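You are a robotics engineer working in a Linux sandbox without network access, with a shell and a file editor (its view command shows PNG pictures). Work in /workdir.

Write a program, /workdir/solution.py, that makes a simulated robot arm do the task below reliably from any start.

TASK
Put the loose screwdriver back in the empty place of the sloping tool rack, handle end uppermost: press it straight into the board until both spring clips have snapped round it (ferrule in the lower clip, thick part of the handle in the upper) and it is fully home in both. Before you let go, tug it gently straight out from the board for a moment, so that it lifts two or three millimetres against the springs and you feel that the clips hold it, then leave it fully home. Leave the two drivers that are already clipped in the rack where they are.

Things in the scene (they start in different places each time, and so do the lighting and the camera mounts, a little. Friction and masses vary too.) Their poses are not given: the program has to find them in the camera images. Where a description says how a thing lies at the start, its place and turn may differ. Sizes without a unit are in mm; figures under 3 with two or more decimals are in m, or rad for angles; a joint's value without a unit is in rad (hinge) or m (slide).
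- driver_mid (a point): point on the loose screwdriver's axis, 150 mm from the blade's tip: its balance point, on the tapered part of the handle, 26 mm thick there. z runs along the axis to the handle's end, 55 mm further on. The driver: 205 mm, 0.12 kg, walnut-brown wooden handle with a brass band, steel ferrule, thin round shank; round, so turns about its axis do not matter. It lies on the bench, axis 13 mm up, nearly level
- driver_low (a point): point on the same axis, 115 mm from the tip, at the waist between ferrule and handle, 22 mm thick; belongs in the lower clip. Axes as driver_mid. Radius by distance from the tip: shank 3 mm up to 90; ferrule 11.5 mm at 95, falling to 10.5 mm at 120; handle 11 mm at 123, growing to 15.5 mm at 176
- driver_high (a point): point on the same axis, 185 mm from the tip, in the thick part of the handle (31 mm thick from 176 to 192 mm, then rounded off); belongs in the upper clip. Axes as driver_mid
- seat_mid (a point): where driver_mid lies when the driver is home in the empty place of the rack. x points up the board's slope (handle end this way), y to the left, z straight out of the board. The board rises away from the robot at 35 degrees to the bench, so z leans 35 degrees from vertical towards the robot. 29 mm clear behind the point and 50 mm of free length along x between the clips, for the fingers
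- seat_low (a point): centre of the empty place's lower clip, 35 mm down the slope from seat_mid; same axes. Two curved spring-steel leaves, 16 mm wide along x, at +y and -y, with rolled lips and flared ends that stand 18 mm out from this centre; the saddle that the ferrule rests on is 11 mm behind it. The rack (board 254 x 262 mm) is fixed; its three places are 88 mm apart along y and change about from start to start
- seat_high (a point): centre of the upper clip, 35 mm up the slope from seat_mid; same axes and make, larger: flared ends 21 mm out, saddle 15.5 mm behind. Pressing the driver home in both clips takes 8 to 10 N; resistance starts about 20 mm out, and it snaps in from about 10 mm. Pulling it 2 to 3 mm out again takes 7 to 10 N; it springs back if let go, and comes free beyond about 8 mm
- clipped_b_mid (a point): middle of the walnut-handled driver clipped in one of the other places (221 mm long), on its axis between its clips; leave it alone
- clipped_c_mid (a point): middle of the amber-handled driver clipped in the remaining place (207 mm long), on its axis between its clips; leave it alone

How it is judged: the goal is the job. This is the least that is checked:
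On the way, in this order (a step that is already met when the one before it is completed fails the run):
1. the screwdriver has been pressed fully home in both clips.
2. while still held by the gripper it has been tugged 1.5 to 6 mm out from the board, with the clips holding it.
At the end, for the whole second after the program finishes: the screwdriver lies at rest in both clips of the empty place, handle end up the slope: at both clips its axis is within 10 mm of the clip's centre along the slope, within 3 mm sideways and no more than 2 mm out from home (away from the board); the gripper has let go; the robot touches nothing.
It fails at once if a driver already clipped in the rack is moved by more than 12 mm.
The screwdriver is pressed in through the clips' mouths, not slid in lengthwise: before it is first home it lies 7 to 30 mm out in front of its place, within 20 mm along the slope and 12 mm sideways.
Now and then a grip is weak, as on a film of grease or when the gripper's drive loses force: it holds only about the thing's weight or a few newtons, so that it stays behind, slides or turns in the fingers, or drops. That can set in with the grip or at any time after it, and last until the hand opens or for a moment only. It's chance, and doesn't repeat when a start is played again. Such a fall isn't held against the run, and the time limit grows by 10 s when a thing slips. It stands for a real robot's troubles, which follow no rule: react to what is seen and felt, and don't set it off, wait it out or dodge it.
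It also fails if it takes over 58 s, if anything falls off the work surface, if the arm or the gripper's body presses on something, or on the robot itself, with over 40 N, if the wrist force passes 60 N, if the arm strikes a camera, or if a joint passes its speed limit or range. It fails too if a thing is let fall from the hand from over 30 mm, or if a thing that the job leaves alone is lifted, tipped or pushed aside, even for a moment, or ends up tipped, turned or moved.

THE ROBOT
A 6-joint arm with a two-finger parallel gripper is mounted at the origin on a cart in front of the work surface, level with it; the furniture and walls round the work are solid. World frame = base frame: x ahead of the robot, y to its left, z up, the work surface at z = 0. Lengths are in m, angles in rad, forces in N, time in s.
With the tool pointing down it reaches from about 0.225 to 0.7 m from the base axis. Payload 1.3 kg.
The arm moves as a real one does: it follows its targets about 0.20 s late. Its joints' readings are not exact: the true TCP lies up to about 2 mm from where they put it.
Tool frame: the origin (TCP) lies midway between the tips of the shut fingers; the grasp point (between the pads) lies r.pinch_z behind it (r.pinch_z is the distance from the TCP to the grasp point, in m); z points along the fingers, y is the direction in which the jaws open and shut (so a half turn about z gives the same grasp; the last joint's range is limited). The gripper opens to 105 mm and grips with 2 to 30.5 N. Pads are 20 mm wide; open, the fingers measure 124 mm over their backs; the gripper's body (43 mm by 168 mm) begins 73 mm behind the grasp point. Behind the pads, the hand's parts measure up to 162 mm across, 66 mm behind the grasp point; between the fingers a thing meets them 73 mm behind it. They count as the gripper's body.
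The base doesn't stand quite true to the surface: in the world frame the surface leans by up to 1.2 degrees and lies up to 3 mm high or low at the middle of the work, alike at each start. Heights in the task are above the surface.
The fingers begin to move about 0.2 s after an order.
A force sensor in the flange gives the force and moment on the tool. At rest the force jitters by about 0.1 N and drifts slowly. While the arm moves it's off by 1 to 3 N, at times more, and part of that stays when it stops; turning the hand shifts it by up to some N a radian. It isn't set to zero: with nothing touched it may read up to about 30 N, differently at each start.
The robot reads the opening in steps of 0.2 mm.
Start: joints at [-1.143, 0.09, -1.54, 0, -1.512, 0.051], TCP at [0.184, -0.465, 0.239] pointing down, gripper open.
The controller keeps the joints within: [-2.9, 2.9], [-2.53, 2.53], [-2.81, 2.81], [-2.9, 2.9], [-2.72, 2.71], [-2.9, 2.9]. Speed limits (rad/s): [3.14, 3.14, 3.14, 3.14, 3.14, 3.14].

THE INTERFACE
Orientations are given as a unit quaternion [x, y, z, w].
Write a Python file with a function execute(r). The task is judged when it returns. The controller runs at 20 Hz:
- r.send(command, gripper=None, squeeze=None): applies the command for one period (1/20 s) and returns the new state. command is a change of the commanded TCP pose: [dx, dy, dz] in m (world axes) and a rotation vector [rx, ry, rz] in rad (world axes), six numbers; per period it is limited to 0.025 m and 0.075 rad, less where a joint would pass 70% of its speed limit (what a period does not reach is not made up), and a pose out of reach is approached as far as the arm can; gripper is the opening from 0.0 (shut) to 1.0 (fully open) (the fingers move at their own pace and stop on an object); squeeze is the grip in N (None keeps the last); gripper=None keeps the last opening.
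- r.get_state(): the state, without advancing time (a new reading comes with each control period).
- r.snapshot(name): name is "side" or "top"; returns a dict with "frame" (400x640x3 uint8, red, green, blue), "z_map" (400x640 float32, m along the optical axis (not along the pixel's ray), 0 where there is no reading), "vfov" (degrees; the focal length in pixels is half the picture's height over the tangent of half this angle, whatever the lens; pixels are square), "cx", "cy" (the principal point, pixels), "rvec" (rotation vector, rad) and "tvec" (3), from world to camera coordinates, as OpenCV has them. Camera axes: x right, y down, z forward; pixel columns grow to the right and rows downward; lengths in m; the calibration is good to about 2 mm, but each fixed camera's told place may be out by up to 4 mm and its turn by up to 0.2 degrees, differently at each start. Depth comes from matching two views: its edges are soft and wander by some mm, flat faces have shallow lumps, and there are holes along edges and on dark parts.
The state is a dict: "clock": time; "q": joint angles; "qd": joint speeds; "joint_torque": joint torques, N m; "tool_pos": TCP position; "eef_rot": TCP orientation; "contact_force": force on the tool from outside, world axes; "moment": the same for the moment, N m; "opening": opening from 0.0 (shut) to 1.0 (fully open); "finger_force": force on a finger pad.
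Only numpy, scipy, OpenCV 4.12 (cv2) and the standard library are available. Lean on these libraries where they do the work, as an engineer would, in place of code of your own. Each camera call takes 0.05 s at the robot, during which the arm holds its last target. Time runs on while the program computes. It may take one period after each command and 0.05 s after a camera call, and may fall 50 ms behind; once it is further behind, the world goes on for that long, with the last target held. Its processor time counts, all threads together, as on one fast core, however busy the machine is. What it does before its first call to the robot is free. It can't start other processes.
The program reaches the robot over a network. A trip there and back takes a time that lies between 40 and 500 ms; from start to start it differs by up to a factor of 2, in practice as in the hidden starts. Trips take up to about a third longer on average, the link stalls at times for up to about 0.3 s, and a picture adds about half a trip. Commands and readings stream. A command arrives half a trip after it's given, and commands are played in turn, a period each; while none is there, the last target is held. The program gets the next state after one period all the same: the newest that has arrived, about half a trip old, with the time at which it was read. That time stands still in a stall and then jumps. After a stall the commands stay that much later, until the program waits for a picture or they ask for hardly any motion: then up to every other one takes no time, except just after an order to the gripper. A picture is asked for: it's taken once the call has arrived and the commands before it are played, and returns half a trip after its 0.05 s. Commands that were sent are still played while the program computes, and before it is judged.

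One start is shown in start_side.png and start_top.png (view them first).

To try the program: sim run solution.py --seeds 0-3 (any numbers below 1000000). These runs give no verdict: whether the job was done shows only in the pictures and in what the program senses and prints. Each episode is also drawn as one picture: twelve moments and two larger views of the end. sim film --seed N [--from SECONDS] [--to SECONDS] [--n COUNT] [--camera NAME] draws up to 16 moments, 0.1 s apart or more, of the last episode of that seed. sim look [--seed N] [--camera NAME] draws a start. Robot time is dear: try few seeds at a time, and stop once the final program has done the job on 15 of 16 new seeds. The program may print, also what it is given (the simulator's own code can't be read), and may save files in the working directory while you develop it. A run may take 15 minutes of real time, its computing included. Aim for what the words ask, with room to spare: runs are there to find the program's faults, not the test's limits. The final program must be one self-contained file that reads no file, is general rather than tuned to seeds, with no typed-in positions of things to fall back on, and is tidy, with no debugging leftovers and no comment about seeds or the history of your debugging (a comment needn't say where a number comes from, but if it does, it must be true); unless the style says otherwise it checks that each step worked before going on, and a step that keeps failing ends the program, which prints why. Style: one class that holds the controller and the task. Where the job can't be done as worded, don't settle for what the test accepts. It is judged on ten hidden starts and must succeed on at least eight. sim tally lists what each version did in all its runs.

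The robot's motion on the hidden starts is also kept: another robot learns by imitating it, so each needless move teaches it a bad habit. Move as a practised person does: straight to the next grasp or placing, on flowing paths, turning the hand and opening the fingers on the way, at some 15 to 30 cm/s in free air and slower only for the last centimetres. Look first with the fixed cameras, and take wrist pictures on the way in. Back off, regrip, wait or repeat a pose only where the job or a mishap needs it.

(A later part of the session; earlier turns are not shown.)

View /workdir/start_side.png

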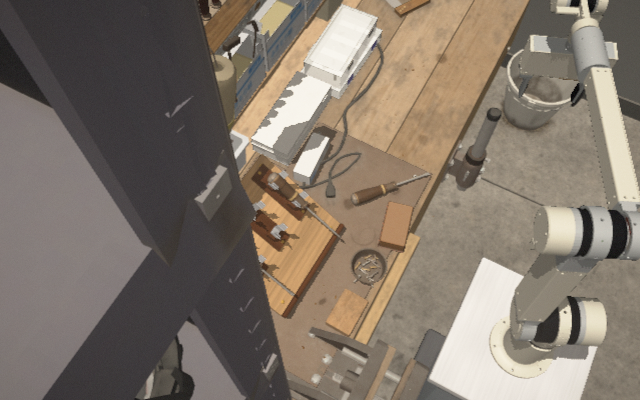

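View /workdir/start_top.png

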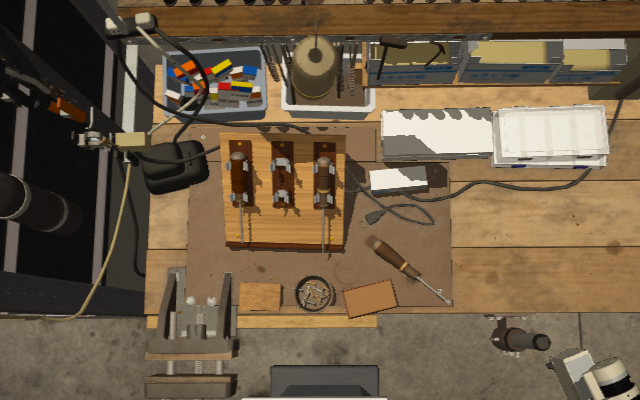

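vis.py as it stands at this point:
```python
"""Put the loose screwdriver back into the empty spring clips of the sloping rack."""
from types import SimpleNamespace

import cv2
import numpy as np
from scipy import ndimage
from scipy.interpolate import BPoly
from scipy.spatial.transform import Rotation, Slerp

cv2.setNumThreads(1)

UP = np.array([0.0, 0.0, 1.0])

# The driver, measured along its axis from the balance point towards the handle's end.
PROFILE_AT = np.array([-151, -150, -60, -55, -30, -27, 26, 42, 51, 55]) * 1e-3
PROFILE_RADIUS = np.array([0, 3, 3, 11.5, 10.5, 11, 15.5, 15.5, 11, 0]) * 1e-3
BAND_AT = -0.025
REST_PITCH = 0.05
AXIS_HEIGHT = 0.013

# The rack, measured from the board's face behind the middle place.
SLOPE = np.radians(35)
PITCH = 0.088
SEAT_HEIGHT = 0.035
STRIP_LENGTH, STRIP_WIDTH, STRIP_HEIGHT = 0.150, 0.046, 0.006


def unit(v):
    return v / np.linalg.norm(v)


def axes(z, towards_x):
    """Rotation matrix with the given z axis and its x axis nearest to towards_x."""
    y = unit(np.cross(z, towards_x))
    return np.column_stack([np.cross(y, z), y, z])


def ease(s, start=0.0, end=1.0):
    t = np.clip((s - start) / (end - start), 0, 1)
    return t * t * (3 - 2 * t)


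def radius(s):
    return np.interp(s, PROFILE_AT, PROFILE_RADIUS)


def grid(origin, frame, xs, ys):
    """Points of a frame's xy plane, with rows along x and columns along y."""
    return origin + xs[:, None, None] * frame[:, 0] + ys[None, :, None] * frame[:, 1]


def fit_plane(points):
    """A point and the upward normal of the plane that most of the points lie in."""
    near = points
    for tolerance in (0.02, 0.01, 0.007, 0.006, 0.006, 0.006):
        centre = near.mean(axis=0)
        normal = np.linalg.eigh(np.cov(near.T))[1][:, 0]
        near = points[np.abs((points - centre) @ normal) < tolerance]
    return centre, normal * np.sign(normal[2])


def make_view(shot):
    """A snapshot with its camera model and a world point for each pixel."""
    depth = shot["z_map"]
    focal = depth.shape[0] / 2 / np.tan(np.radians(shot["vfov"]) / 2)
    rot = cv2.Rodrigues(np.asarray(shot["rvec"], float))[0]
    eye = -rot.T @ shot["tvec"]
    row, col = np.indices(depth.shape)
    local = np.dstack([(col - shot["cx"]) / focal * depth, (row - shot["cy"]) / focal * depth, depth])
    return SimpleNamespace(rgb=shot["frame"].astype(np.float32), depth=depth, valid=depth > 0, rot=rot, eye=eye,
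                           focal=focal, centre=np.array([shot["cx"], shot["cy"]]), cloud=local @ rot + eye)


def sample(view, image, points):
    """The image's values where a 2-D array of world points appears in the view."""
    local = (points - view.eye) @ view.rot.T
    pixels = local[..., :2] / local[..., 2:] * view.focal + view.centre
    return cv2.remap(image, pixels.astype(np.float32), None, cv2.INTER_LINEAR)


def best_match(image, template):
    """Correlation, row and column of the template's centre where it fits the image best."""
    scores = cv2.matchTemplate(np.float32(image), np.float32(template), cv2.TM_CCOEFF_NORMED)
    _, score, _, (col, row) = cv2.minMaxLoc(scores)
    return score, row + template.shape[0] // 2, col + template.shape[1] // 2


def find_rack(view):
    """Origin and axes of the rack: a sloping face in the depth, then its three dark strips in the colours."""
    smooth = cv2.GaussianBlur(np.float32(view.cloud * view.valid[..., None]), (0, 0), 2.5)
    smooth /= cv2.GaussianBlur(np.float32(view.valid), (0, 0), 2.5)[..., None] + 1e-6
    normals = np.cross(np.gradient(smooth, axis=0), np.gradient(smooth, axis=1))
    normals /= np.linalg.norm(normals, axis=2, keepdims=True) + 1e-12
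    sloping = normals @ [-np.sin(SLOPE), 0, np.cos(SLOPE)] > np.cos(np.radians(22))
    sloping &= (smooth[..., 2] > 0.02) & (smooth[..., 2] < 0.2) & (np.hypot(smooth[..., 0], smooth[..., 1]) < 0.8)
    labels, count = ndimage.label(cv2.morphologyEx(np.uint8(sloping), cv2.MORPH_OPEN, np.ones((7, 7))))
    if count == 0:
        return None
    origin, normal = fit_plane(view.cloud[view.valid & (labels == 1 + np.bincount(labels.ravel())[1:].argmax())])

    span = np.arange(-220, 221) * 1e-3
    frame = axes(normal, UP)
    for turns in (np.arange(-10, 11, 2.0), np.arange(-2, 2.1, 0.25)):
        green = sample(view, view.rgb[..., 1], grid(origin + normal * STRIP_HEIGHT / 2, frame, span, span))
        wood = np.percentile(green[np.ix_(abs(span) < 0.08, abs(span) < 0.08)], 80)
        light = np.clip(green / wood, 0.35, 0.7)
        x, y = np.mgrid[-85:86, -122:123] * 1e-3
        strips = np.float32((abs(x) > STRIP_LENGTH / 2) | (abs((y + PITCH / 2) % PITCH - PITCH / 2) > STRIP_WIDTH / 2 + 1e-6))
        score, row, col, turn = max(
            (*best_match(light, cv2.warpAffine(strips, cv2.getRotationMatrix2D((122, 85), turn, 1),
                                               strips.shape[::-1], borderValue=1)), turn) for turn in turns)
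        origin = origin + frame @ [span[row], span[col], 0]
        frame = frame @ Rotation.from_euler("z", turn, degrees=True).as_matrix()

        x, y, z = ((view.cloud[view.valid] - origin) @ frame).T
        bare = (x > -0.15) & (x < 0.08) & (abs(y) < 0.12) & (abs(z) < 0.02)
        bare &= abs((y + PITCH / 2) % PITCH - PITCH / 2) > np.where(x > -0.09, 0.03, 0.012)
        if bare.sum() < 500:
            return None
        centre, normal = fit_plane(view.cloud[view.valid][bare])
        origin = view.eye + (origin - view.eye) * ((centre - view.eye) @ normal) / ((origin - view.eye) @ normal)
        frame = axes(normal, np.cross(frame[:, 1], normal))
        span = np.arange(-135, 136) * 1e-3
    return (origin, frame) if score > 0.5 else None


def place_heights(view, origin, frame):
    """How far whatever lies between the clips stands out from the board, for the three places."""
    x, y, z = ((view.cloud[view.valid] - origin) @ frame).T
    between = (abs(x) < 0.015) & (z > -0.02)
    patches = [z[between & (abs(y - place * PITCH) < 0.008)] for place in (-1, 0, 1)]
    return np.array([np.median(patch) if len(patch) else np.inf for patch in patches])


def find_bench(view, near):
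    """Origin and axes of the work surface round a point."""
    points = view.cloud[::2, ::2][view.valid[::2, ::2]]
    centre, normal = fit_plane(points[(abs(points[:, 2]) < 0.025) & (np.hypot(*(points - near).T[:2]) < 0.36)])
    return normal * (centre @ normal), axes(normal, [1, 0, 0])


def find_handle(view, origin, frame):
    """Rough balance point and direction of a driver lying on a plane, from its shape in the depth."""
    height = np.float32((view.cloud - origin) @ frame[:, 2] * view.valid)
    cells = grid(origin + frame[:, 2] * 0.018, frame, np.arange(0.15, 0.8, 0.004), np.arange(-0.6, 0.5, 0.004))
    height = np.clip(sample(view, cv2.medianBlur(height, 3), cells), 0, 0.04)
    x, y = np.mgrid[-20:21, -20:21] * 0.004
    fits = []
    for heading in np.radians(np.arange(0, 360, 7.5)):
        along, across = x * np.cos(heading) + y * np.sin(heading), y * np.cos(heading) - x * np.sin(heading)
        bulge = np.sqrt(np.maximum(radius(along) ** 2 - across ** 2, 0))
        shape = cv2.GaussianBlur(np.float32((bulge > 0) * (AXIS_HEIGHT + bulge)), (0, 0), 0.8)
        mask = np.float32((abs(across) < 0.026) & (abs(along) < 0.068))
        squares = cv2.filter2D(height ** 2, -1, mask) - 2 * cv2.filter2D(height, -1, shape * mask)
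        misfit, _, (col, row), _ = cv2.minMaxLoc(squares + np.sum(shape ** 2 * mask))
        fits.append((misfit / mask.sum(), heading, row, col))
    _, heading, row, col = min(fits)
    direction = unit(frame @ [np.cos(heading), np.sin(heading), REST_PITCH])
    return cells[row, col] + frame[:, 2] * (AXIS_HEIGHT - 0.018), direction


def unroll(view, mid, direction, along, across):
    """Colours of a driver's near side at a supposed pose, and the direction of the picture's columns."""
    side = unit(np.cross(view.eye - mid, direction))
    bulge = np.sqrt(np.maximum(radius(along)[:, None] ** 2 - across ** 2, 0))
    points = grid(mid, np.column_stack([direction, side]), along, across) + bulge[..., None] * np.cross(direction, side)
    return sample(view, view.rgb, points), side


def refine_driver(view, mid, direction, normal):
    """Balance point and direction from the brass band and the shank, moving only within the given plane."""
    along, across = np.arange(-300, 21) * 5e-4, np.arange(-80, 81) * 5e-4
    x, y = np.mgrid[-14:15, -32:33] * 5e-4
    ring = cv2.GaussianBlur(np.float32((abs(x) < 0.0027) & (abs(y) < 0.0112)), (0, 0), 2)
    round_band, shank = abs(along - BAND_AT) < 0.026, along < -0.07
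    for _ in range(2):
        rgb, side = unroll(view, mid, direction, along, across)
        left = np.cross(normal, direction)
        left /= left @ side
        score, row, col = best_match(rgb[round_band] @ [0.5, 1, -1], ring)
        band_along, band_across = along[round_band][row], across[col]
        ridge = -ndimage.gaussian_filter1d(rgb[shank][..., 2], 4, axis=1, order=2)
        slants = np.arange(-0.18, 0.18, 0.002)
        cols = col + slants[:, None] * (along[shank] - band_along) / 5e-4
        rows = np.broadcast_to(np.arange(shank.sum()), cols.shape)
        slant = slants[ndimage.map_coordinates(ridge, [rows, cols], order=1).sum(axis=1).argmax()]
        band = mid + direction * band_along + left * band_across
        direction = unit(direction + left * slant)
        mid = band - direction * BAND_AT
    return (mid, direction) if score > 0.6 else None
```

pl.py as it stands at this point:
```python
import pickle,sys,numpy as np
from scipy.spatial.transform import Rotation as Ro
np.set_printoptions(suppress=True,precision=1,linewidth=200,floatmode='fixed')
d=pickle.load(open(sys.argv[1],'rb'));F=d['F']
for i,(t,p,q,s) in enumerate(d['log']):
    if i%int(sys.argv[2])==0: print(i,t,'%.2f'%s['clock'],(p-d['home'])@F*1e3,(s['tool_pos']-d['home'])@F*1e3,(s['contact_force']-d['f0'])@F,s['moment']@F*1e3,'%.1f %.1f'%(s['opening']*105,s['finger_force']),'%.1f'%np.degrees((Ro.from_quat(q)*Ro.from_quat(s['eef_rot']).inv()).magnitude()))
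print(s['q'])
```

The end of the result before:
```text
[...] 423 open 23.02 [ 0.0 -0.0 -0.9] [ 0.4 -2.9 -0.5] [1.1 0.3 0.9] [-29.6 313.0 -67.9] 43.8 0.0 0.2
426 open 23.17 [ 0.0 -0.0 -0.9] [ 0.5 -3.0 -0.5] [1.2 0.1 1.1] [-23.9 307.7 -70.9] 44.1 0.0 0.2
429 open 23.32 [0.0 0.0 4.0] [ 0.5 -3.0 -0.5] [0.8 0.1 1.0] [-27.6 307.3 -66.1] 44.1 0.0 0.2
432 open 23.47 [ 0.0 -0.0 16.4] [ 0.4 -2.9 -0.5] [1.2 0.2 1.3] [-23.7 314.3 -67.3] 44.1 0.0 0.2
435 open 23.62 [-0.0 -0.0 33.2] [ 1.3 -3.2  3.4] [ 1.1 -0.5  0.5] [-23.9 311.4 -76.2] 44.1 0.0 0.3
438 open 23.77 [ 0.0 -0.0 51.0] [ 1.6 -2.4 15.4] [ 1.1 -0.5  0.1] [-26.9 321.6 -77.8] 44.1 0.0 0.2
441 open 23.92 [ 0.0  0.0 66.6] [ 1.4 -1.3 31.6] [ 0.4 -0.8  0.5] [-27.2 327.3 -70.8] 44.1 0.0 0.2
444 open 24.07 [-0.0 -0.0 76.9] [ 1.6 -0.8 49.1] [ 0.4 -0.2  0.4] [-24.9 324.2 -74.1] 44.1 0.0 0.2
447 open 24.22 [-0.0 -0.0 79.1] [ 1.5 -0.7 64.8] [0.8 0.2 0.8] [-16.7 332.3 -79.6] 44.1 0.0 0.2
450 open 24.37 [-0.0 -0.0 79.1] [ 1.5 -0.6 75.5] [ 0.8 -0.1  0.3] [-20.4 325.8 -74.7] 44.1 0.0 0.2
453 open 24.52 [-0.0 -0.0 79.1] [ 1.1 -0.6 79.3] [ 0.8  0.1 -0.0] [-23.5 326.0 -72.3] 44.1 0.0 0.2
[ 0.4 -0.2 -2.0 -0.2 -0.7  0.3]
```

```bash
cd /workdir; cat > v6.py <<'E'
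from vis import *
import pickle,sys
d=pickle.load(open(sys.argv[1],'rb'));o=[]
for i,p in enumerate(d['pics']):
    v=make_view(p);c=d['seat'] if i>1 else d['log'][80][1]
    l=(c-v.eye)@v.rot.T;u=l[:2]/l[2]*v.focal+v.centre
    o.append(cv2.resize(cv2.getRectSubPix(p['frame'],(151,151),tuple(u.round())),None,fx=4,fy=4,interpolation=cv2.INTER_CUBIC)[...,::-1])
cv2.imwrite('pics/T.png',np.vstack([np.hstack(o[::2]),np.hstack(o[1::2])]))
E
python3 v6.py data/p_94.pkl
```

View /workdir/pics/T.png

View /workdir/pics/film_11_1.png

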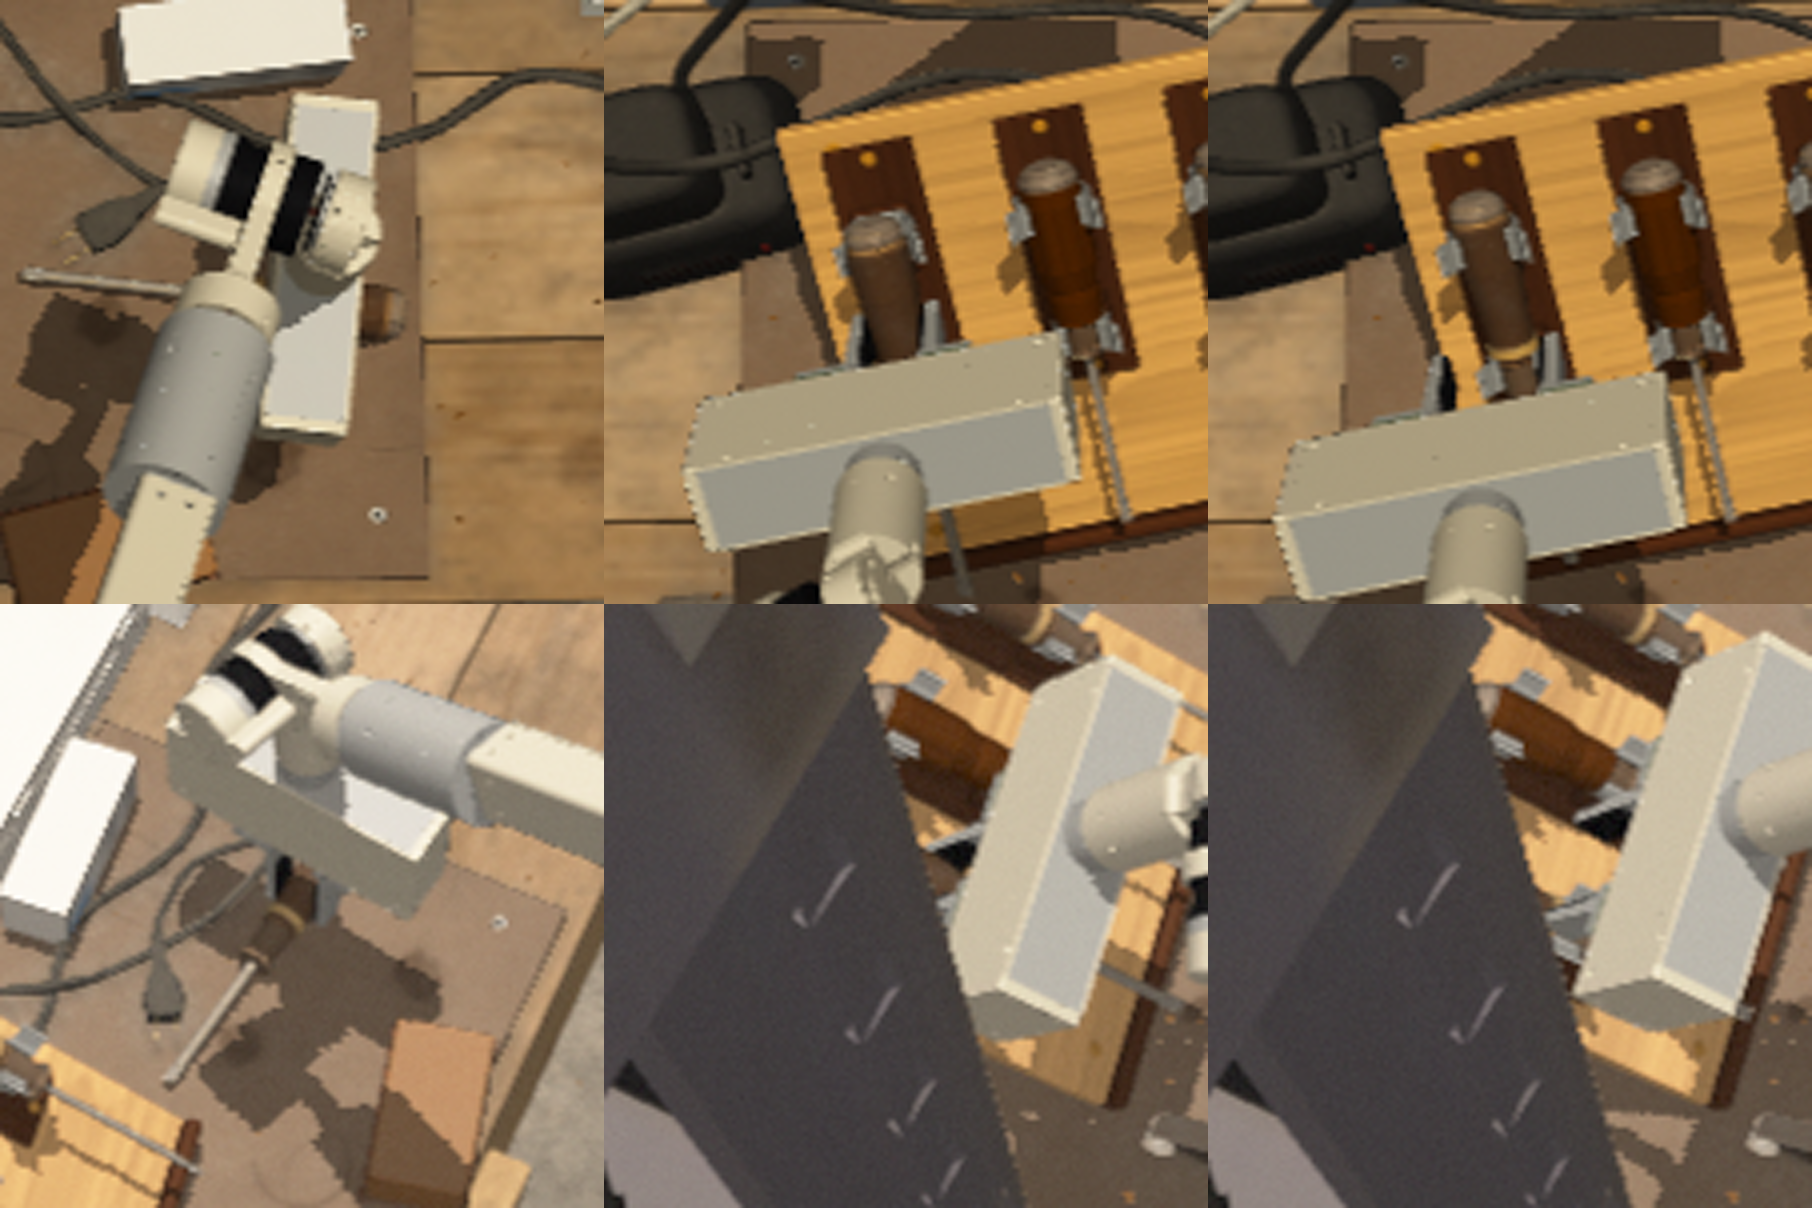

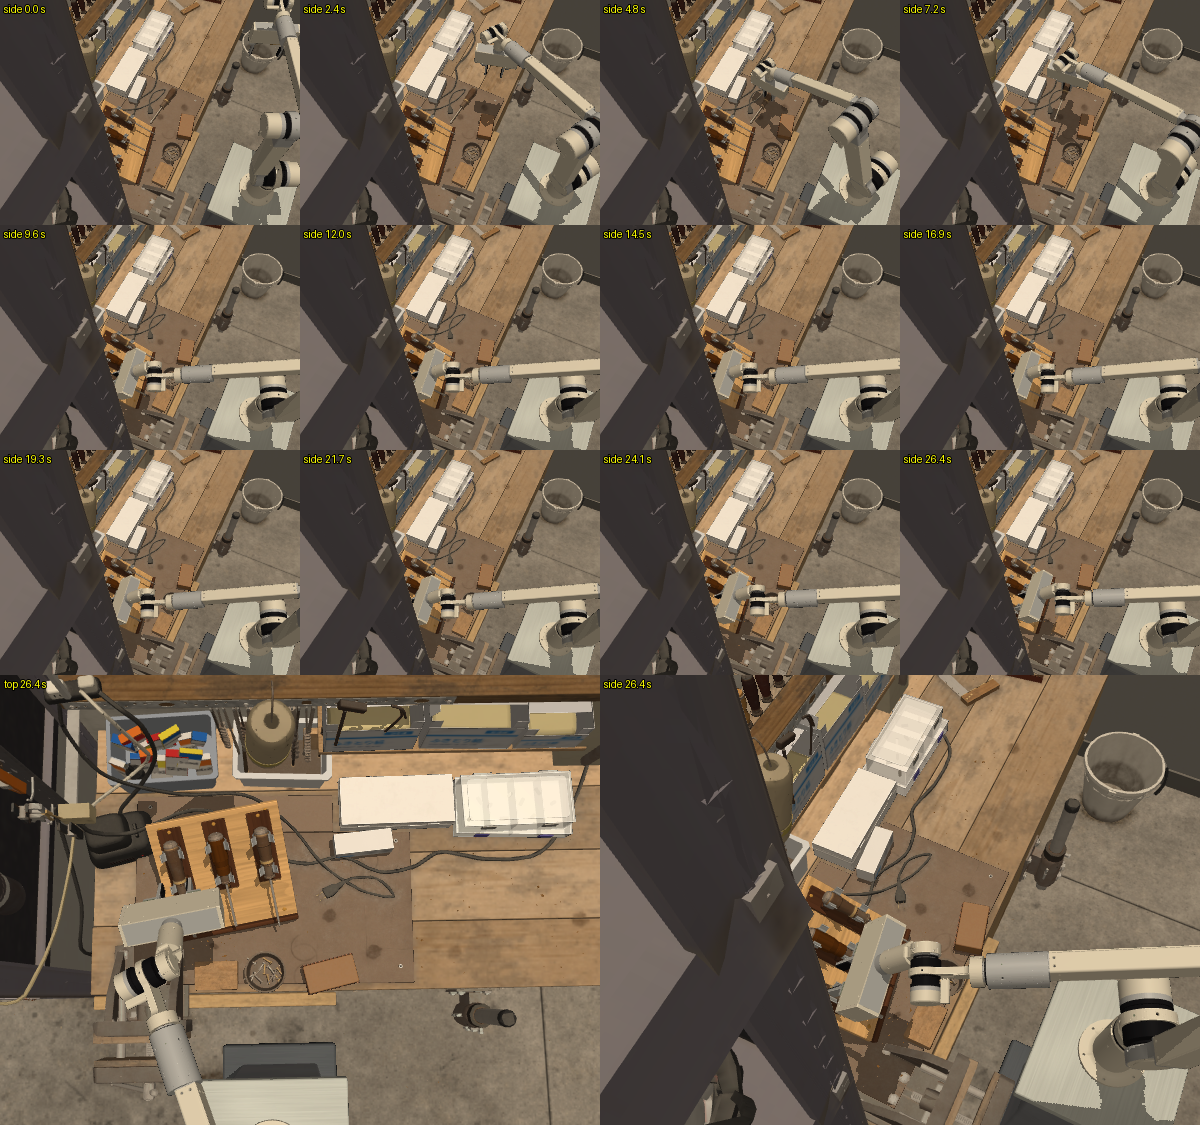

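```bash
cd /workdir; python3 - <<'E'
s=open('vision.part').read()
s=s.replace("import Rotation, Slerp","import Rotation")
s=s.replace("BAND_AT = -0.025\nREST_PITCH = 0.05\n","BAND_AT = -0.025\nCAP_AT = 0.045  # where the dark wood gives way to the pale end cap\nREST_PITCH = 0.05  # the tapered handle makes it lie slightly tip down\n")
s=s.replace("0.150, 0.046, 0.006\n","""0.150, 0.046, 0.006

# The robot.
PERIOD = 0.05
SPEED, TURN_RATE, ACCELERATION = 0.28, 1.3, 0.7
JAW_SPAN = 0.105
WRIST_RANGE, WRIST_OFFSET = 2.85, 0.025  # usable turn of the last joint; the tool's offset from the arm's plane
TOOL_DOWN = Rotation.from_euler("x", np.pi)
OUT_OF_VIEW = np.array([0.24, -0.22, 0.22])  # here the hand hides the work from neither camera

# The job.
SQUEEZE = 30.0
GRIP_DEPTH = 0.009  # fingertips beyond the driver's axis
WIDE_GAP, NARROW_GAP = 0.056, 0.044
HOVER = 0.038
HOME_FORCE, HOLD_FORCE = 12.0, 5.5
TUG = 0.003
TRIES = 4
""")
s=s.replace("""    _, heading, row, col = min(fits)
""","""    misfit, heading, row, col = min(fits)
    if misfit > 0.007 ** 2:
        return None
""")
s+='''
def find_newcomer(view, earlier):
    """Rough poses, either way round, of handle-sized things that were not there in an earlier view."""
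    nearer = cv2.medianBlur(np.float32((earlier.depth - view.depth) * (view.valid & earlier.valid)), 5) > 0.011
    labels, _ = ndimage.label(cv2.morphologyEx(np.uint8(nearer), cv2.MORPH_OPEN, np.ones((5, 5))))
    sizes = np.bincount(labels.ravel())
    poses = []
    for label in np.flatnonzero((sizes > 200) & (sizes < 1500)):
        points = view.cloud[(labels == label) & view.valid & (ndimage.distance_transform_edt(labels == label) > 2)]
        centre = points.mean(axis=0)
        if centre[2] < 0.22:
            direction = np.linalg.eigh(np.cov(points.T))[1][:, 2]
            centre -= unit(view.eye - centre) * 0.011
            poses += [(centre, direction), (centre, -direction)]
    return poses


def find_cap(view, mid, frame):
    """Where the handle's end says the balance point is, for a driver lying up the slope near mid."""
    x, y, z = ((view.cloud[view.valid] - mid) @ frame).T
    handle = (x > 0.018) & (x < 0.04) & (abs(y) < 0.02) & (z > -0.005) & (z < 0.05)
    if handle.sum() < 40:
        return None
    crest = handle & (abs(y - np.median(y[handle])) < 0.007)
    if crest.sum() < 20:
        return None
    mid = mid + frame[:, 2] * (np.median(z[crest]) - 0.014)

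    along, across = np.arange(0, 161) * 5e-4, np.arange(-60, 61) * 5e-4
    x, y = np.meshgrid(CAP_AT + np.arange(-22, 23) * 5e-4, np.arange(-30, 31) * 5e-4, indexing="ij")
    wood, rim, cap = (100, 65, 42), (160, 115, 70), (140, 120, 102)
    template = np.float32([wood, rim, cap])[np.digitize(x, [CAP_AT, CAP_AT + 0.003])]
    template = cv2.GaussianBlur(template * np.float32(1 - 0.35 * (y / 0.015) ** 2)[..., None], (0, 0), 2)
    mask = np.float32(abs(y) < radius(x - 0.004))
    for _ in range(2):
        rgb, side = unroll(view, mid, frame[:, 0], along, across)
        scores = cv2.matchTemplate(rgb, template, cv2.TM_CCORR_NORMED, mask=mask)
        _, score, _, (col, row) = cv2.minMaxLoc(scores)
        mid = mid + frame @ [along[row + 22] - CAP_AT, across[col + 30] / (side @ frame[:, 1]), 0]
    return mid if score > 0.97 else None


def split_turn(position, rotation):
    """A tool orientation as a heading, counted the way the last joint can turn, and a tilt from vertical."""
    tilt = Rotation.align_vectors([rotation.apply(UP)], [-UP])[0]
    x_axis = (tilt.inv() * rotation).apply([1, 0, 0])
    turn = np.arctan2(x_axis[1], x_axis[0]) - arm_bearing(position)
    return arm_bearing(position) + (turn + np.pi) % (2 * np.pi) - np.pi, tilt.as_rotvec()


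def join_turn(heading, tilt):
    return Rotation.from_rotvec(tilt) * Rotation.from_rotvec(np.multiply.outer(heading, UP)) * TOOL_DOWN


def arm_bearing(position):
    return np.arctan2(position[1], position[0]) + np.arcsin(WRIST_OFFSET / np.hypot(*position[:2]))


class DriverRacker:
    """The arm's controller and the task. A step that did not work raises RuntimeError with the reason."""

    def __init__(self, robot):
        self.robot = robot
        self.state = robot.get_state()
        self.fresh = True  # False while the link stalls
        self.position = np.array(self.state["tool_pos"])  # commanded pose
        self.rotation = Rotation.from_quat(self.state["eef_rot"])
        self.force_zero = np.array(self.state["contact_force"])
        self.first_view = self.camera_shift = self.bench = None
        self.rack_origin = self.rack_axes = self.out = self.seat = None
        self.bench_grasp = None

    # Control

    def step(self, position=None, rotation=None, gap=None):
        """Command a pose, and perhaps a gap between the fingers, for one period."""
        position = self.position if position is None else position
        rotation = self.rotation if rotation is None else rotation
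        change = np.r_[position - self.position, (rotation * self.rotation.inv()).as_rotvec()]
        state = self.robot.send(change, gripper=None if gap is None else gap / JAW_SPAN, squeeze=SQUEEZE)
        self.fresh = state["clock"] > self.state["clock"]
        self.state, self.position, self.rotation = state, position, rotation

    def wait(self, seconds, until=lambda: False):
        for _ in range(round(seconds / PERIOD)):
            self.step()
            if until():
                return True
        return False

    def curve(self, controls, rotation, turn_from=0.0):
        """Poses along a Bezier curve from the commanded pose; the hand has turned before the last stretch."""
        s = np.linspace(0, 1, 120)
        points = BPoly(np.array([self.position, *controls])[:, None], [0, 1])(s)
        heading0, tilt0 = split_turn(self.position, self.rotation)
        heading1, tilt1 = split_turn(points[-1], rotation)
        share = ease(s, turn_from, 0.8)
        return points, heading0 + share * (heading1 - heading0), tilt0 + share[:, None] * (tilt1 - tilt0)

    def follow(self, curve, gap=None, check=lambda: True):
        """Run along a curve, slowly at its end. Brakes and returns False if the check fails on the way."""
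        points, headings, tilts = curve
        poses = np.column_stack(curve)
        turns = np.linalg.norm(np.diff(poses[:, 3:], axis=0), axis=1)
        lengths = np.hypot(np.linalg.norm(np.diff(points, axis=0), axis=1), turns * SPEED / TURN_RATE)
        marks = np.r_[0, np.cumsum(lengths)]
        usual_force = np.array(self.state["contact_force"])
        done, speed, good = 0.0, 0.0, True
        while done < marks[-1]:
            left = marks[-1] - done
            good = good and check()
            speed += ACCELERATION * PERIOD * (1 if good else -2)
            speed = min(speed, SPEED, np.sqrt(2 * ACCELERATION * left), 0.025 + 3.5 * left)
            if speed <= 0:
                break
            done += speed * PERIOD
            pose = np.array([np.interp(done, marks, column) for column in poses.T])
            self.step(pose[:3], join_turn(pose[3], pose[4:]), gap)
            gap = None
            jolt = self.state["contact_force"] - usual_force
            usual_force += 0.05 * jolt
            if np.linalg.norm(jolt) > 22:
                self.nudge(self.state["tool_pos"] - self.position, 0.3)
                raise RuntimeError("the hand ran into something")
        return good

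    def nudge(self, shift, seconds):
        start = self.position
        for share in ease(np.linspace(0, 1, round(seconds / PERIOD) + 1)[1:]):
            self.step(start + shift * share)

    def gap(self):
        return self.state["opening"] * JAW_SPAN

    def holding(self):
        return 0.004 < self.gap() < 0.038

    def firm(self):
        return 0.02 < self.gap() < 0.034 and self.state["finger_force"] > 0.7 * SQUEEZE

    def open_hand(self):
        self.step(gap=NARROW_GAP)
        if not self.wait(2.0, lambda: self.gap() > NARROW_GAP - 0.005):
            raise RuntimeError("the fingers did not open")

    def close_hand(self):
        """Shut the fingers on the handle, once more if they do not squeeze properly."""
        for _ in range(2):
            self.step(gap=0.0)
            if self.wait(1.3, self.firm):
                return
            self.open_hand()
        raise RuntimeError("the fingers got no firm hold of the handle")

    def force(self):
        """Force on the tool along the rack's axes."""
        return (self.state["contact_force"] - self.force_zero) @ self.rack_axes

    def level(self):
        """Measured position of the tool along the board's normal."""
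        return self.state["tool_pos"] @ self.out

    def feel_along(self, speed):
        """One period's move out from the board (into it if negative), yielding sideways to the clips."""
        sideways = self.force()[1]
        give = np.clip(6e-4 * (sideways - np.clip(sideways, -0.8, 0.8)), -0.004, 0.004)
        self.step(self.position + self.rack_axes @ [0, give, speed] * PERIOD * self.fresh)

    # Looking

    def look(self, camera):
        return make_view(self.robot.snapshot(camera))

    def survey(self):
        """Find the empty place and the loose driver. The two cameras' calibration errors are averaged."""
        top, side = self.look("top"), self.look("side")
        rack = find_rack(top)
        if rack is None:
            raise RuntimeError("the rack is not to be seen")
        heights = place_heights(top, *rack)
        if heights.min() > 0.025:
            raise RuntimeError("the rack shows no empty place")
        self.bench = find_bench(top, rack[0])
        mid, direction = self.find_driver(top)

        origin, frame = find_bench(side, rack[0])
        up = frame[:, 2]
        score, other_mid, _ = refine_driver(side, mid + up * (AXIS_HEIGHT - (mid - origin) @ up), direction, up)
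        agree = score > 0.6 and np.linalg.norm(other_mid - mid) < 0.02
        self.camera_shift = (other_mid - mid) / 2 if agree else np.zeros(3)
        self.first_view = top
        self.rack_origin, self.rack_axes, self.out = rack[0] + self.camera_shift, rack[1], rack[1][:, 2]
        self.seat = self.rack_origin + self.rack_axes @ [0, (heights.argmin() - 1) * PITCH, SEAT_HEIGHT]
        self.bench_grasp = self.plan_grasp(top, mid, direction)
        return self.bench_grasp

    def find_driver(self, view):
        """The loose driver's balance point and direction: flat on the bench, or wherever it has fallen."""
        guesses = [find_handle(view, *self.bench)]
        if self.first_view is not None and guesses[0] is None:
            guesses = find_newcomer(view, self.first_view)
        fits = [refine_driver(view, mid, direction, axes(direction, UP)[:, 0]) for mid, direction in filter(None, guesses)]
        score, mid, direction = max(fits, key=lambda fit: fit[0], default=(0, None, None))
        if score < 0.5:
            raise RuntimeError("the loose driver is not to be seen")
        return mid, direction

    def offset_from_home(self, expected):
        """Seen offset of the handle from its place, along the rack's axes, looked for `expected` out from it."""
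        seat = self.seat - self.camera_shift
        mid = find_cap(self.look("top"), seat + self.out * expected, self.rack_axes)
        if mid is None:
            raise RuntimeError("the handle is not in line with the empty place")
        return (mid - seat) @ self.rack_axes

    # Planning

    def plan_grasp(self, view, mid, direction):
        """Tool pose across the balance point, x towards the handle's end, leaning only to clear something."""
        near = view.cloud[view.valid & (np.linalg.norm(view.cloud - mid, axis=2) < 0.2)] - mid
        upright = Rotation.from_matrix(axes(axes(direction, -UP)[:, 0], direction))
        options = []
        for lean in np.radians(np.arange(-24, 25, 6)):
            rotation = upright * Rotation.from_euler("x", lean)
            x, y, z = rotation.inv().apply(near).T
            in_the_way = (abs(x) < 0.028) & (abs(y) < 0.092) & (z < -0.06)
            options.append((in_the_way.sum() + 20 * abs(lean), abs(lean), rotation))
        _, lean, rotation = min(options, key=lambda option: option[0])
        position = mid + self.camera_shift + rotation.apply(UP) * (GRIP_DEPTH - 0.012 * lean)
        # Where the last joint cannot turn far enough, the closing jaws turn the driver the rest of the way.
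        heading, tilt = split_turn(position, rotation)
        bearing, reach = arm_bearing(position), WRIST_RANGE - 0.6 * np.linalg.norm(tilt)
        return position, join_turn(np.clip(heading, bearing - reach, bearing + reach), tilt)

    def rack_clearance(self, curve):
        """Least distance of the carried driver and the hand from the rack, away from the curve's ends."""
        points, headings, tilts = curve
        outline = [[x, 0, 0] for x in np.linspace(-0.155, 0.06, 8)] + [[0, y, -0.075] for y in (-0.085, 0.085)]
        world = points[:, None] + np.einsum("nij,kj->nki", join_turn(headings, tilts).as_matrix(), outline)
        x, y, z = ((world - self.rack_origin) @ self.rack_axes).T
        board = np.max([x - 0.095, -0.175 - x, abs(y) - 0.133, z - 0.01], axis=0)
        drivers = np.max([x - 0.065, -0.175 - x, abs(y) - 0.112, z - 0.056], axis=0)
        from_ends = np.minimum(*(np.linalg.norm(points - end, axis=1) for end in points[[0, -1]]))
        return np.minimum(board, drivers)[:, from_ends > 0.05].min(initial=1.0)

    def plan_transfer(self, position, rotation):
        """The lowest arc that leaves and arrives along the fingers and keeps the driver off the rack."""
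        leave, arrive = -self.rotation.apply(UP), -rotation.apply(UP)
        curves = []
        for top in np.arange(0.18, 0.37, 0.03):
            first = self.position + leave * max(top - self.position[2], 0.05)
            last = position + arrive * max(top - position[2], 0.07)
            curves.append(self.curve([first, last, position + arrive * 0.04, position], rotation, turn_from=0.08))
        return max(curves, key=lambda curve: min(self.rack_clearance(curve), 0.025))

    # The task

    def pick(self, position, rotation):
        back = -rotation.apply(UP)
        on_rack = position[2] > 0.04
        self.follow(self.curve([position + back * (0.14 if on_rack else 0.2), position + back * 0.1, position], rotation),
                    gap=NARROW_GAP if on_rack else WIDE_GAP)
        self.force_zero = np.array(self.state["contact_force"])
        self.close_hand()

    def present(self):
        """Carry the driver in front of the empty place. Returns its seen offset from home."""
        rotation = Rotation.from_matrix(axes(-self.out, self.rack_axes[:, 0]))
        if not self.follow(self.plan_transfer(self.seat + self.out * (HOVER - GRIP_DEPTH), rotation), check=self.firm):
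            raise RuntimeError("the grip gave way on the way to the rack")
        self.wait(0.15)
        offset = self.offset_from_home(HOVER)
        if np.any(abs(offset - [0, 0, HOVER]) > [0.014, 0.012, 0.011]):
            raise RuntimeError("the driver has shifted in the fingers")
        self.step()
        self.force_zero = np.array(self.state["contact_force"])
        return offset

    def press(self, offset):
        """Line the driver up and press it in until the saddles stop it. Returns the tool's level at home."""
        home = self.position @ self.out - offset[2]
        if offset[2] > 0.026:
            start = self.position
            for s in np.linspace(0, 1, 9)[1:]:
                self.step(start - self.rack_axes @ [*offset[:2] * ease(s), (offset[2] - 0.023) * s])
        for _ in range(round(7 / PERIOD)):
            push, remaining, ordered = self.force()[2], self.level() - home, self.position @ self.out - home
            if push > HOME_FORCE and remaining < 0.006:
                return self.level()
            if push > 25:
                self.nudge(self.out * (remaining - ordered), 0.2)
                raise RuntimeError("the driver jams in front of the clips")
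            if remaining < -0.006 or not self.firm():
                break
            self.feel_along(-np.clip(4 * ordered, 0.004 if push < 6 else 0.002, 0.022))
        return None

    def tug(self, home):
        """Lift the driver a little against the springs and put it back. True if the clips were felt to hold."""
        self.nudge(self.out * (home + TUG - self.position @ self.out), 0.3)
        for _ in range(round(4 / PERIOD)):
            short = home + TUG - self.level()
            if short < 0.0007 or self.force()[2] < -15:
                break
            self.feel_along(np.clip(1.5 * short, 0.0015, 0.0035))
        pulls = []
        for _ in range(6):
            self.step()
            pulls.append(-self.force()[2])
        held = np.median(pulls) > HOLD_FORCE and self.level() - home > 0.002 and self.firm()
        self.nudge(self.out * (home - 0.001 - self.position @ self.out), 0.45)
        self.wait(0.8, lambda: self.force()[2] > 2)
        # Had the fingers slid along the handle instead of lifting it, they would now stop short of home.
        return held and self.level() - home < 0.0012

    def clip_in(self, offset):
        """Press and tug. If the fingers slide on a driver that is already in the clips, take a new grip there."""
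        for _ in range(TRIES):
            home = self.press(offset)
            if home is not None and self.tug(home):
                return
            offset = self.offset_from_home(0.005)
            if offset[2] > 0.007:
                raise RuntimeError("the driver did not snap into the clips")
            print("The fingers slid on the clipped driver: taking a new grip.")
            self.open_hand()
            self.nudge(self.out * ((self.seat - self.position) @ self.out - GRIP_DEPTH), 0.3)
            self.force_zero = np.array(self.state["contact_force"])
            self.close_hand()
        raise RuntimeError("the clips were not felt to hold the driver")

    def let_go(self):
        self.open_hand()
        self.follow(self.curve([self.position + self.out * 0.07], self.rotation))
        if np.any(abs(self.offset_from_home(0.0)) > [0.011, 0.006, 0.007]):
            raise RuntimeError("the driver did not stay home")

    def recover(self):
        """Lay the driver back where it was if it is still in hand, then stand back and look for it afresh."""
        if self.holding():
            position, rotation = self.bench_grasp
            self.follow(self.plan_transfer(position, rotation), check=self.holding)
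            self.wait(0.2)
            self.open_hand()
        rise = -self.rotation.apply(UP) * max(0.25 - self.position[2], 0.03)
        self.follow(self.curve([self.position + rise, OUT_OF_VIEW], TOOL_DOWN, turn_from=0.15), gap=NARROW_GAP)
        view = self.look("top")
        return self.plan_grasp(view, *self.find_driver(view))

    def run(self):
        for _ in range(TRIES):
            try:
                self.pick(*(self.survey() if self.bench_grasp is None else self.recover()))
                offset = (self.position + self.out * GRIP_DEPTH - self.seat) @ self.rack_axes
                on_clips = np.all(abs(offset) < [0.007, 0.005, 0.025])
                self.clip_in(offset if on_clips else self.present())
                self.let_go()
            except RuntimeError as trouble:
                reason = trouble
                print(f"Setback: {reason}.")
            else:
                print("The driver is home in both clips, and they held when it was tugged.")
                return
        print(f"Giving up after {TRIES} tries: {reason}.")


def execute(r):
    DriverRacker(r).run()
'''
s=s.replace("    return (mid, direction) if score > 0.6 else None","    return score, mid, direction")
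s=s.replace('"""Balance point and direction from the brass band and the shank, moving only within the given plane."""','"""Match score, balance point and direction from the brass band and the shank, moved within a plane."""')
open('solution.py','w').write(s)
E
cat > dev.part <<'E'

import pickle
np.set_printoptions(suppress=True,precision=1,linewidth=200,floatmode='fixed')
class Dev(DriverRacker):
    def __init__(s,r):
        super().__init__(r);s.log=[];s.tag='';s.pics=[]
    def step(s,*a,**k):
        super().step(*a,**k);s.log.append((s.tag,s.position,s.rotation.as_quat(),dict(s.state),s.force_zero))
    def look(s,c):
        p=s.robot.snapshot(c);s.pics.append((s.tag,c,p));return make_view(p)
    def offset_from_home(s,e):
        o=super().offset_from_home(e);print('  seen',s.tag,o*1e3);return o
def wrap(n):
    def f(s,*a):
        s.tag=n;i=len(s.log);o=getattr(DriverRacker,n)(s,*a);L=s.log[i:];m='%s t=%.1f'%(n,s.state['clock'])
        if n in('press','tug'):
            F=np.array([(l[3]['contact_force']-l[4])@s.rack_axes for l in L]);Z=np.array([(l[3]['tool_pos']-s.seat)@s.rack_axes for l in L])*1e3+[0,0,GRIP_DEPTH*1e3]
            if n=='press': print(m,o is not None,'end',Z[-1],'F',F[-1],'snap %.1f maxFy %.1f'%(F[Z[:,2]>Z[-1,2]+4,2].max(initial=0),abs(F[:,1]).max()),'gap %.1f'%(s.gap()*1e3))
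            else:
                h=(a[0]-s.seat@s.out+GRIP_DEPTH)*1e3;print(m,o,'lift %.2f pull %.1f push %.1f back %.2f'%(Z[:,2].max()-h,-F[:,2].min(),F[:,2].max(),Z[-1,2]-h),F[-1])
        elif n=='pick': print(m,'gap %.1f q6 %.2f tilt %.0f'%(s.gap()*1e3,s.state['q'][5],np.degrees(np.arccos(-s.rotation.apply(UP)[2]))),'F',s.state['contact_force']-s.force_zero,'at',s.position*1e3,'shift',s.camera_shift*1e3)
        return o
    setattr(Dev,n,f)
for n in('pick','present','press','tug','let_go','recover'): wrap(n)
def execute(r):
    d=Dev(r)
    try: d.run()
    finally:
        n='data/r_%.0f.pkl'%(abs(d.pics[0][2]['tvec'][0])*1e5);print(n)
        pickle.dump(dict(log=d.log,pics=d.pics,seat=d.seat,F=d.rack_axes,sh=d.camera_shift),open(n,'wb'))
E
cat > pl.py <<'E'
import pickle,sys,numpy as np
np.set_printoptions(suppress=True,precision=1,linewidth=200,floatmode='fixed')
d=pickle.load(open(sys.argv[1],'rb'));F=d['F'];h=d['seat']-F[:,2]*.009
for i,(t,p,q,s,f0) in enumerate(d['log']):
    if i%int(sys.argv[2])==0 and t in sys.argv[3:]: print(i,t,'%.2f'%s['clock'],(p-h)@F*1e3,(s['tool_pos']-h)@F*1e3,(s['contact_force']-f0)@F,'%.1f %.1f'%(s['opening']*105,s['finger_force']))
E
cat solution.py dev.part > dev.py; sim run dev.py --seeds 0-3
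```

```text
seed 0: ran (46.03 s, 1.15 s of it while the program computed)
  peaks (forces smoothed over 0.04 s; joint_speed as a share of its limit): {'wrist_N': 16.29, 'joint_speed': 0.5}
  printed:
    pick t=4.9 gap 27.2 q6 -1.21 tilt 3 F [ 0.6 -0.2  0.9] at [ 523.7 -102.0   -2.9] shift [-2.1  0.5 -2.1]
      seen present [ 0.0 -0.5 39.7]
    press t=10.1 True end [0.5 0.7 1.6] F [-4.6  1.6 12.2] snap 7.6 maxFy 3.3 gap 27.2
    tug t=12.8 True lift 2.59 pull 10.4 push 13.9 back 0.21 [-2.8 -0.7  3.3]
    Setback: the handle is not in line with the empty place.
    pick t=20.6 gap 27.2 q6 1.10 tilt 41 F [-4.0 -0.7  2.9] at [631.9  91.5 132.4] shift [-2.1  0.5 -2.1]
    press t=20.7 False end [-0.1  0.9  1.1] F [-1.7 -0.6  0.0] snap 0.0 maxFy 1.3 gap 27.2
    Setback: the handle is not in line with the empty place.
    pick t=28.7 gap 26.8 q6 1.06 tilt 40 F [-2.7 -0.2  1.1] at [632.3  91.0 132.0] shift [-2.1  0.5 -2.1]
    press t=29.6 True end [1.6 1.0 0.6] F [-5.4 -2.0 12.3] snap 0.0 maxFy 2.0 gap 26.8
    tug t=32.2 True lift 2.91 pull 11.7 push 14.7 back 0.33 [-3.6 -1.6  2.1]
    Setback: the handle is not in line with the empty place.
    pick t=39.8 gap 27.2 q6 1.01 tilt 39 F [-2.5 -0.3  2.5] at [632.2  91.5 132.7] shift [-2.1  0.5 -2.1]
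    press t=40.4 True end [1.4 1.1 1.3] F [-4.3 -1.9 12.0] snap 0.0 maxFy 1.9 gap 27.0
    tug t=43.1 True lift 3.18 pull 11.2 push 13.4 back 0.22 [-2.2 -3.0  1.8]
    Setback: the handle is not in line with the empty place.
    Giving up after 4 tries: the handle is not in line with the empty place.
    data/r_4383.pkl
seed 1: ran (14.94 s, 0.39 s of it while the program computed)
  peaks (forces smoothed over 0.04 s; joint_speed as a share of its limit): {'wrist_N': 21.0, 'joint_speed': 0.3}
  printed:
    pick t=3.8 gap 27.2 q6 1.34 tilt 2 F [0.1 0.1 0.6] at [ 496.8 -236.3   -2.3] shift [ 1.5 -4.7  0.1]
      seen present [-2.0 -2.5 40.4]
    press t=9.5 True end [1.9 1.6 0.6] F [-4.6 -2.0 14.3] snap 12.6 maxFy 3.7 gap 27.2
    tug t=12.1 True lift 3.83 pull 10.3 push 21.1 back 0.22 [-3.4 -0.5  1.7]
      seen let_go [ 2.0 -1.0  1.6]
    The driver is home in both clips, and they held when it was tugged.
    data/r_5190.pkl
seed 2: ran (45.58 s, 1.23 s of it while the program computed)
  peaks (forces smoothed over 0.04 s; joint_speed as a share of its limit): {'wrist_N': 16.18, 'joint_speed': 0.47}
  printed:
    pick t=4.7 gap 28.0 q6 -0.95 tilt 3 F [1.3 0.0 1.1] at [ 498.0 -151.7    1.5] shift [ 1.8  1.8 -1.3]
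      seen present [-1.5  2.5 36.4]
    press t=9.8 True end [ 1.3 -1.7  3.1] F [-3.5  5.3 12.5] snap 7.3 maxFy 5.6 gap 27.7
    tug t=12.8 True lift 2.87 pull 10.1 push 14.2 back 0.29 [-1.0 -2.5  3.4]
    Setback: the handle is not in line with the empty place.
    pick t=20.4 gap 28.0 q6 0.77 tilt 38 F [-8.2 -4.1  5.6] at [586.9  47.6 139.1] shift [ 1.8  1.8 -1.3]
    press t=21.1 True end [2.3 0.3 2.4] F [-4.8 -2.8 12.8] snap 0.0 maxFy 4.5 gap 28.0
    tug t=23.4 True lift 3.29 pull 9.3 push 14.6 back 0.60 [ 1.1 -4.2  2.3]
    Setback: the handle is not in line with the empty place.
    pick t=30.8 gap 28.0 q6 0.81 tilt 39 F [-5.0 -6.2  4.1] at [587.6  47.9 137.4] shift [ 1.8  1.8 -1.3]
    press t=31.6 True end [3.0 0.1 0.3] F [-3.1 -4.5 12.4] snap 0.0 maxFy 6.4 gap 28.0
    tug t=33.8 True lift 3.72 pull 8.6 push 14.8 back 0.45 [-1.1 -3.4  3.2]
    Setback: the handle is not in line with the empty place.
    pick t=41.4 gap 28.2 q6 0.73 tilt 36 F [-6.6 -3.8  4.3] at [587.1  47.3 139.3] shift [ 1.8  1.8 -1.3]
    press t=41.9 True end [2.5 0.3 2.4] F [-4.8 -4.1 12.3] snap 0.0 maxFy 4.6 gap 28.2
    tug t=43.8 False lift 4.79 pull 8.5 push 13.2 back 3.13 [ 0.4 -6.3  2.4]
    Setback: the handle is not in line with the empty place.
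    Giving up after 4 tries: the handle is not in line with the empty place.
    data/r_3822.pkl
seed 3: ran (43.34 s, 1.13 s of it while the program computed)
  peaks (forces smoothed over 0.04 s; joint_speed as a share of its limit): {'wrist_N': 16.47, 'joint_speed': 0.38}
  printed:
    pick t=3.9 gap 28.0 q6 -0.24 tilt 2 F [-1.1  0.4  0.8] at [ 519.6 -294.3    1.6] shift [ 0.3  0.3 -0.9]
      seen present [-3.0 -6.0 38.2]
    press t=8.1 True end [3.5 4.5 3.5] F [-3.1 -3.9 13.6] snap 8.6 maxFy 4.5 gap 27.7
    tug t=10.9 True lift 2.86 pull 8.9 push 17.2 back 0.36 [-2.7  1.2  4.2]
    Setback: the handle is not in line with the empty place.
    pick t=17.8 gap 27.2 q6 -0.11 tilt 39 F [-1.0  6.2  1.2] at [614.2 -43.1 135.6] shift [ 0.3  0.3 -0.9]
    press t=18.9 True end [ 4.3  2.9 -0.3] F [-2.7  3.9 12.3] snap 0.0 maxFy 6.5 gap 27.2
    tug t=20.9 True lift 2.80 pull 8.4 push 14.1 back 0.65 [-1.8  4.5  3.7]
    Setback: the handle is not in line with the empty place.
    pick t=27.7 gap 27.5 q6 -0.14 tilt 39 F [-0.5  5.0  1.3] at [613.5 -43.3 136.4] shift [ 0.3  0.3 -0.9]
    press t=28.7 True end [3.6 2.8 0.8] F [-3.6  4.2 12.6] snap 0.0 maxFy 5.7 gap 27.2
    tug t=30.7 True lift 2.77 pull 8.3 push 12.6 back 0.63 [-1.0  4.2  2.4]
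    Setback: the handle is not in line with the empty place.
    pick t=37.6 gap 27.2 q6 -0.12 tilt 37 F [-1.7  9.6  1.4] at [612.3 -43.1 136.3] shift [ 0.3  0.3 -0.9]
    press t=38.5 True end [2.0 2.9 1.2] F [-4.2  4.2 12.5] snap 0.0 maxFy 6.2 gap 27.0
    tug t=40.5 True lift 2.94 pull 8.3 push 13.8 back 0.55 [-2.0  3.6  2.6]
    Setback: the handle is not in line with the empty place.
    Giving up after 4 tries: the handle is not in line with the empty place.
    data/r_4550.pkl
seed 0 drawn, picture: /workdir/pics/film_15_0.png
seed 1 drawn, picture: /workdir/pics/film_15_1.png
seed 2 drawn, picture: /workdir/pics/film_15_2.png
seed 3 drawn, picture: /workdir/pics/film_15_3.png
4 run
```

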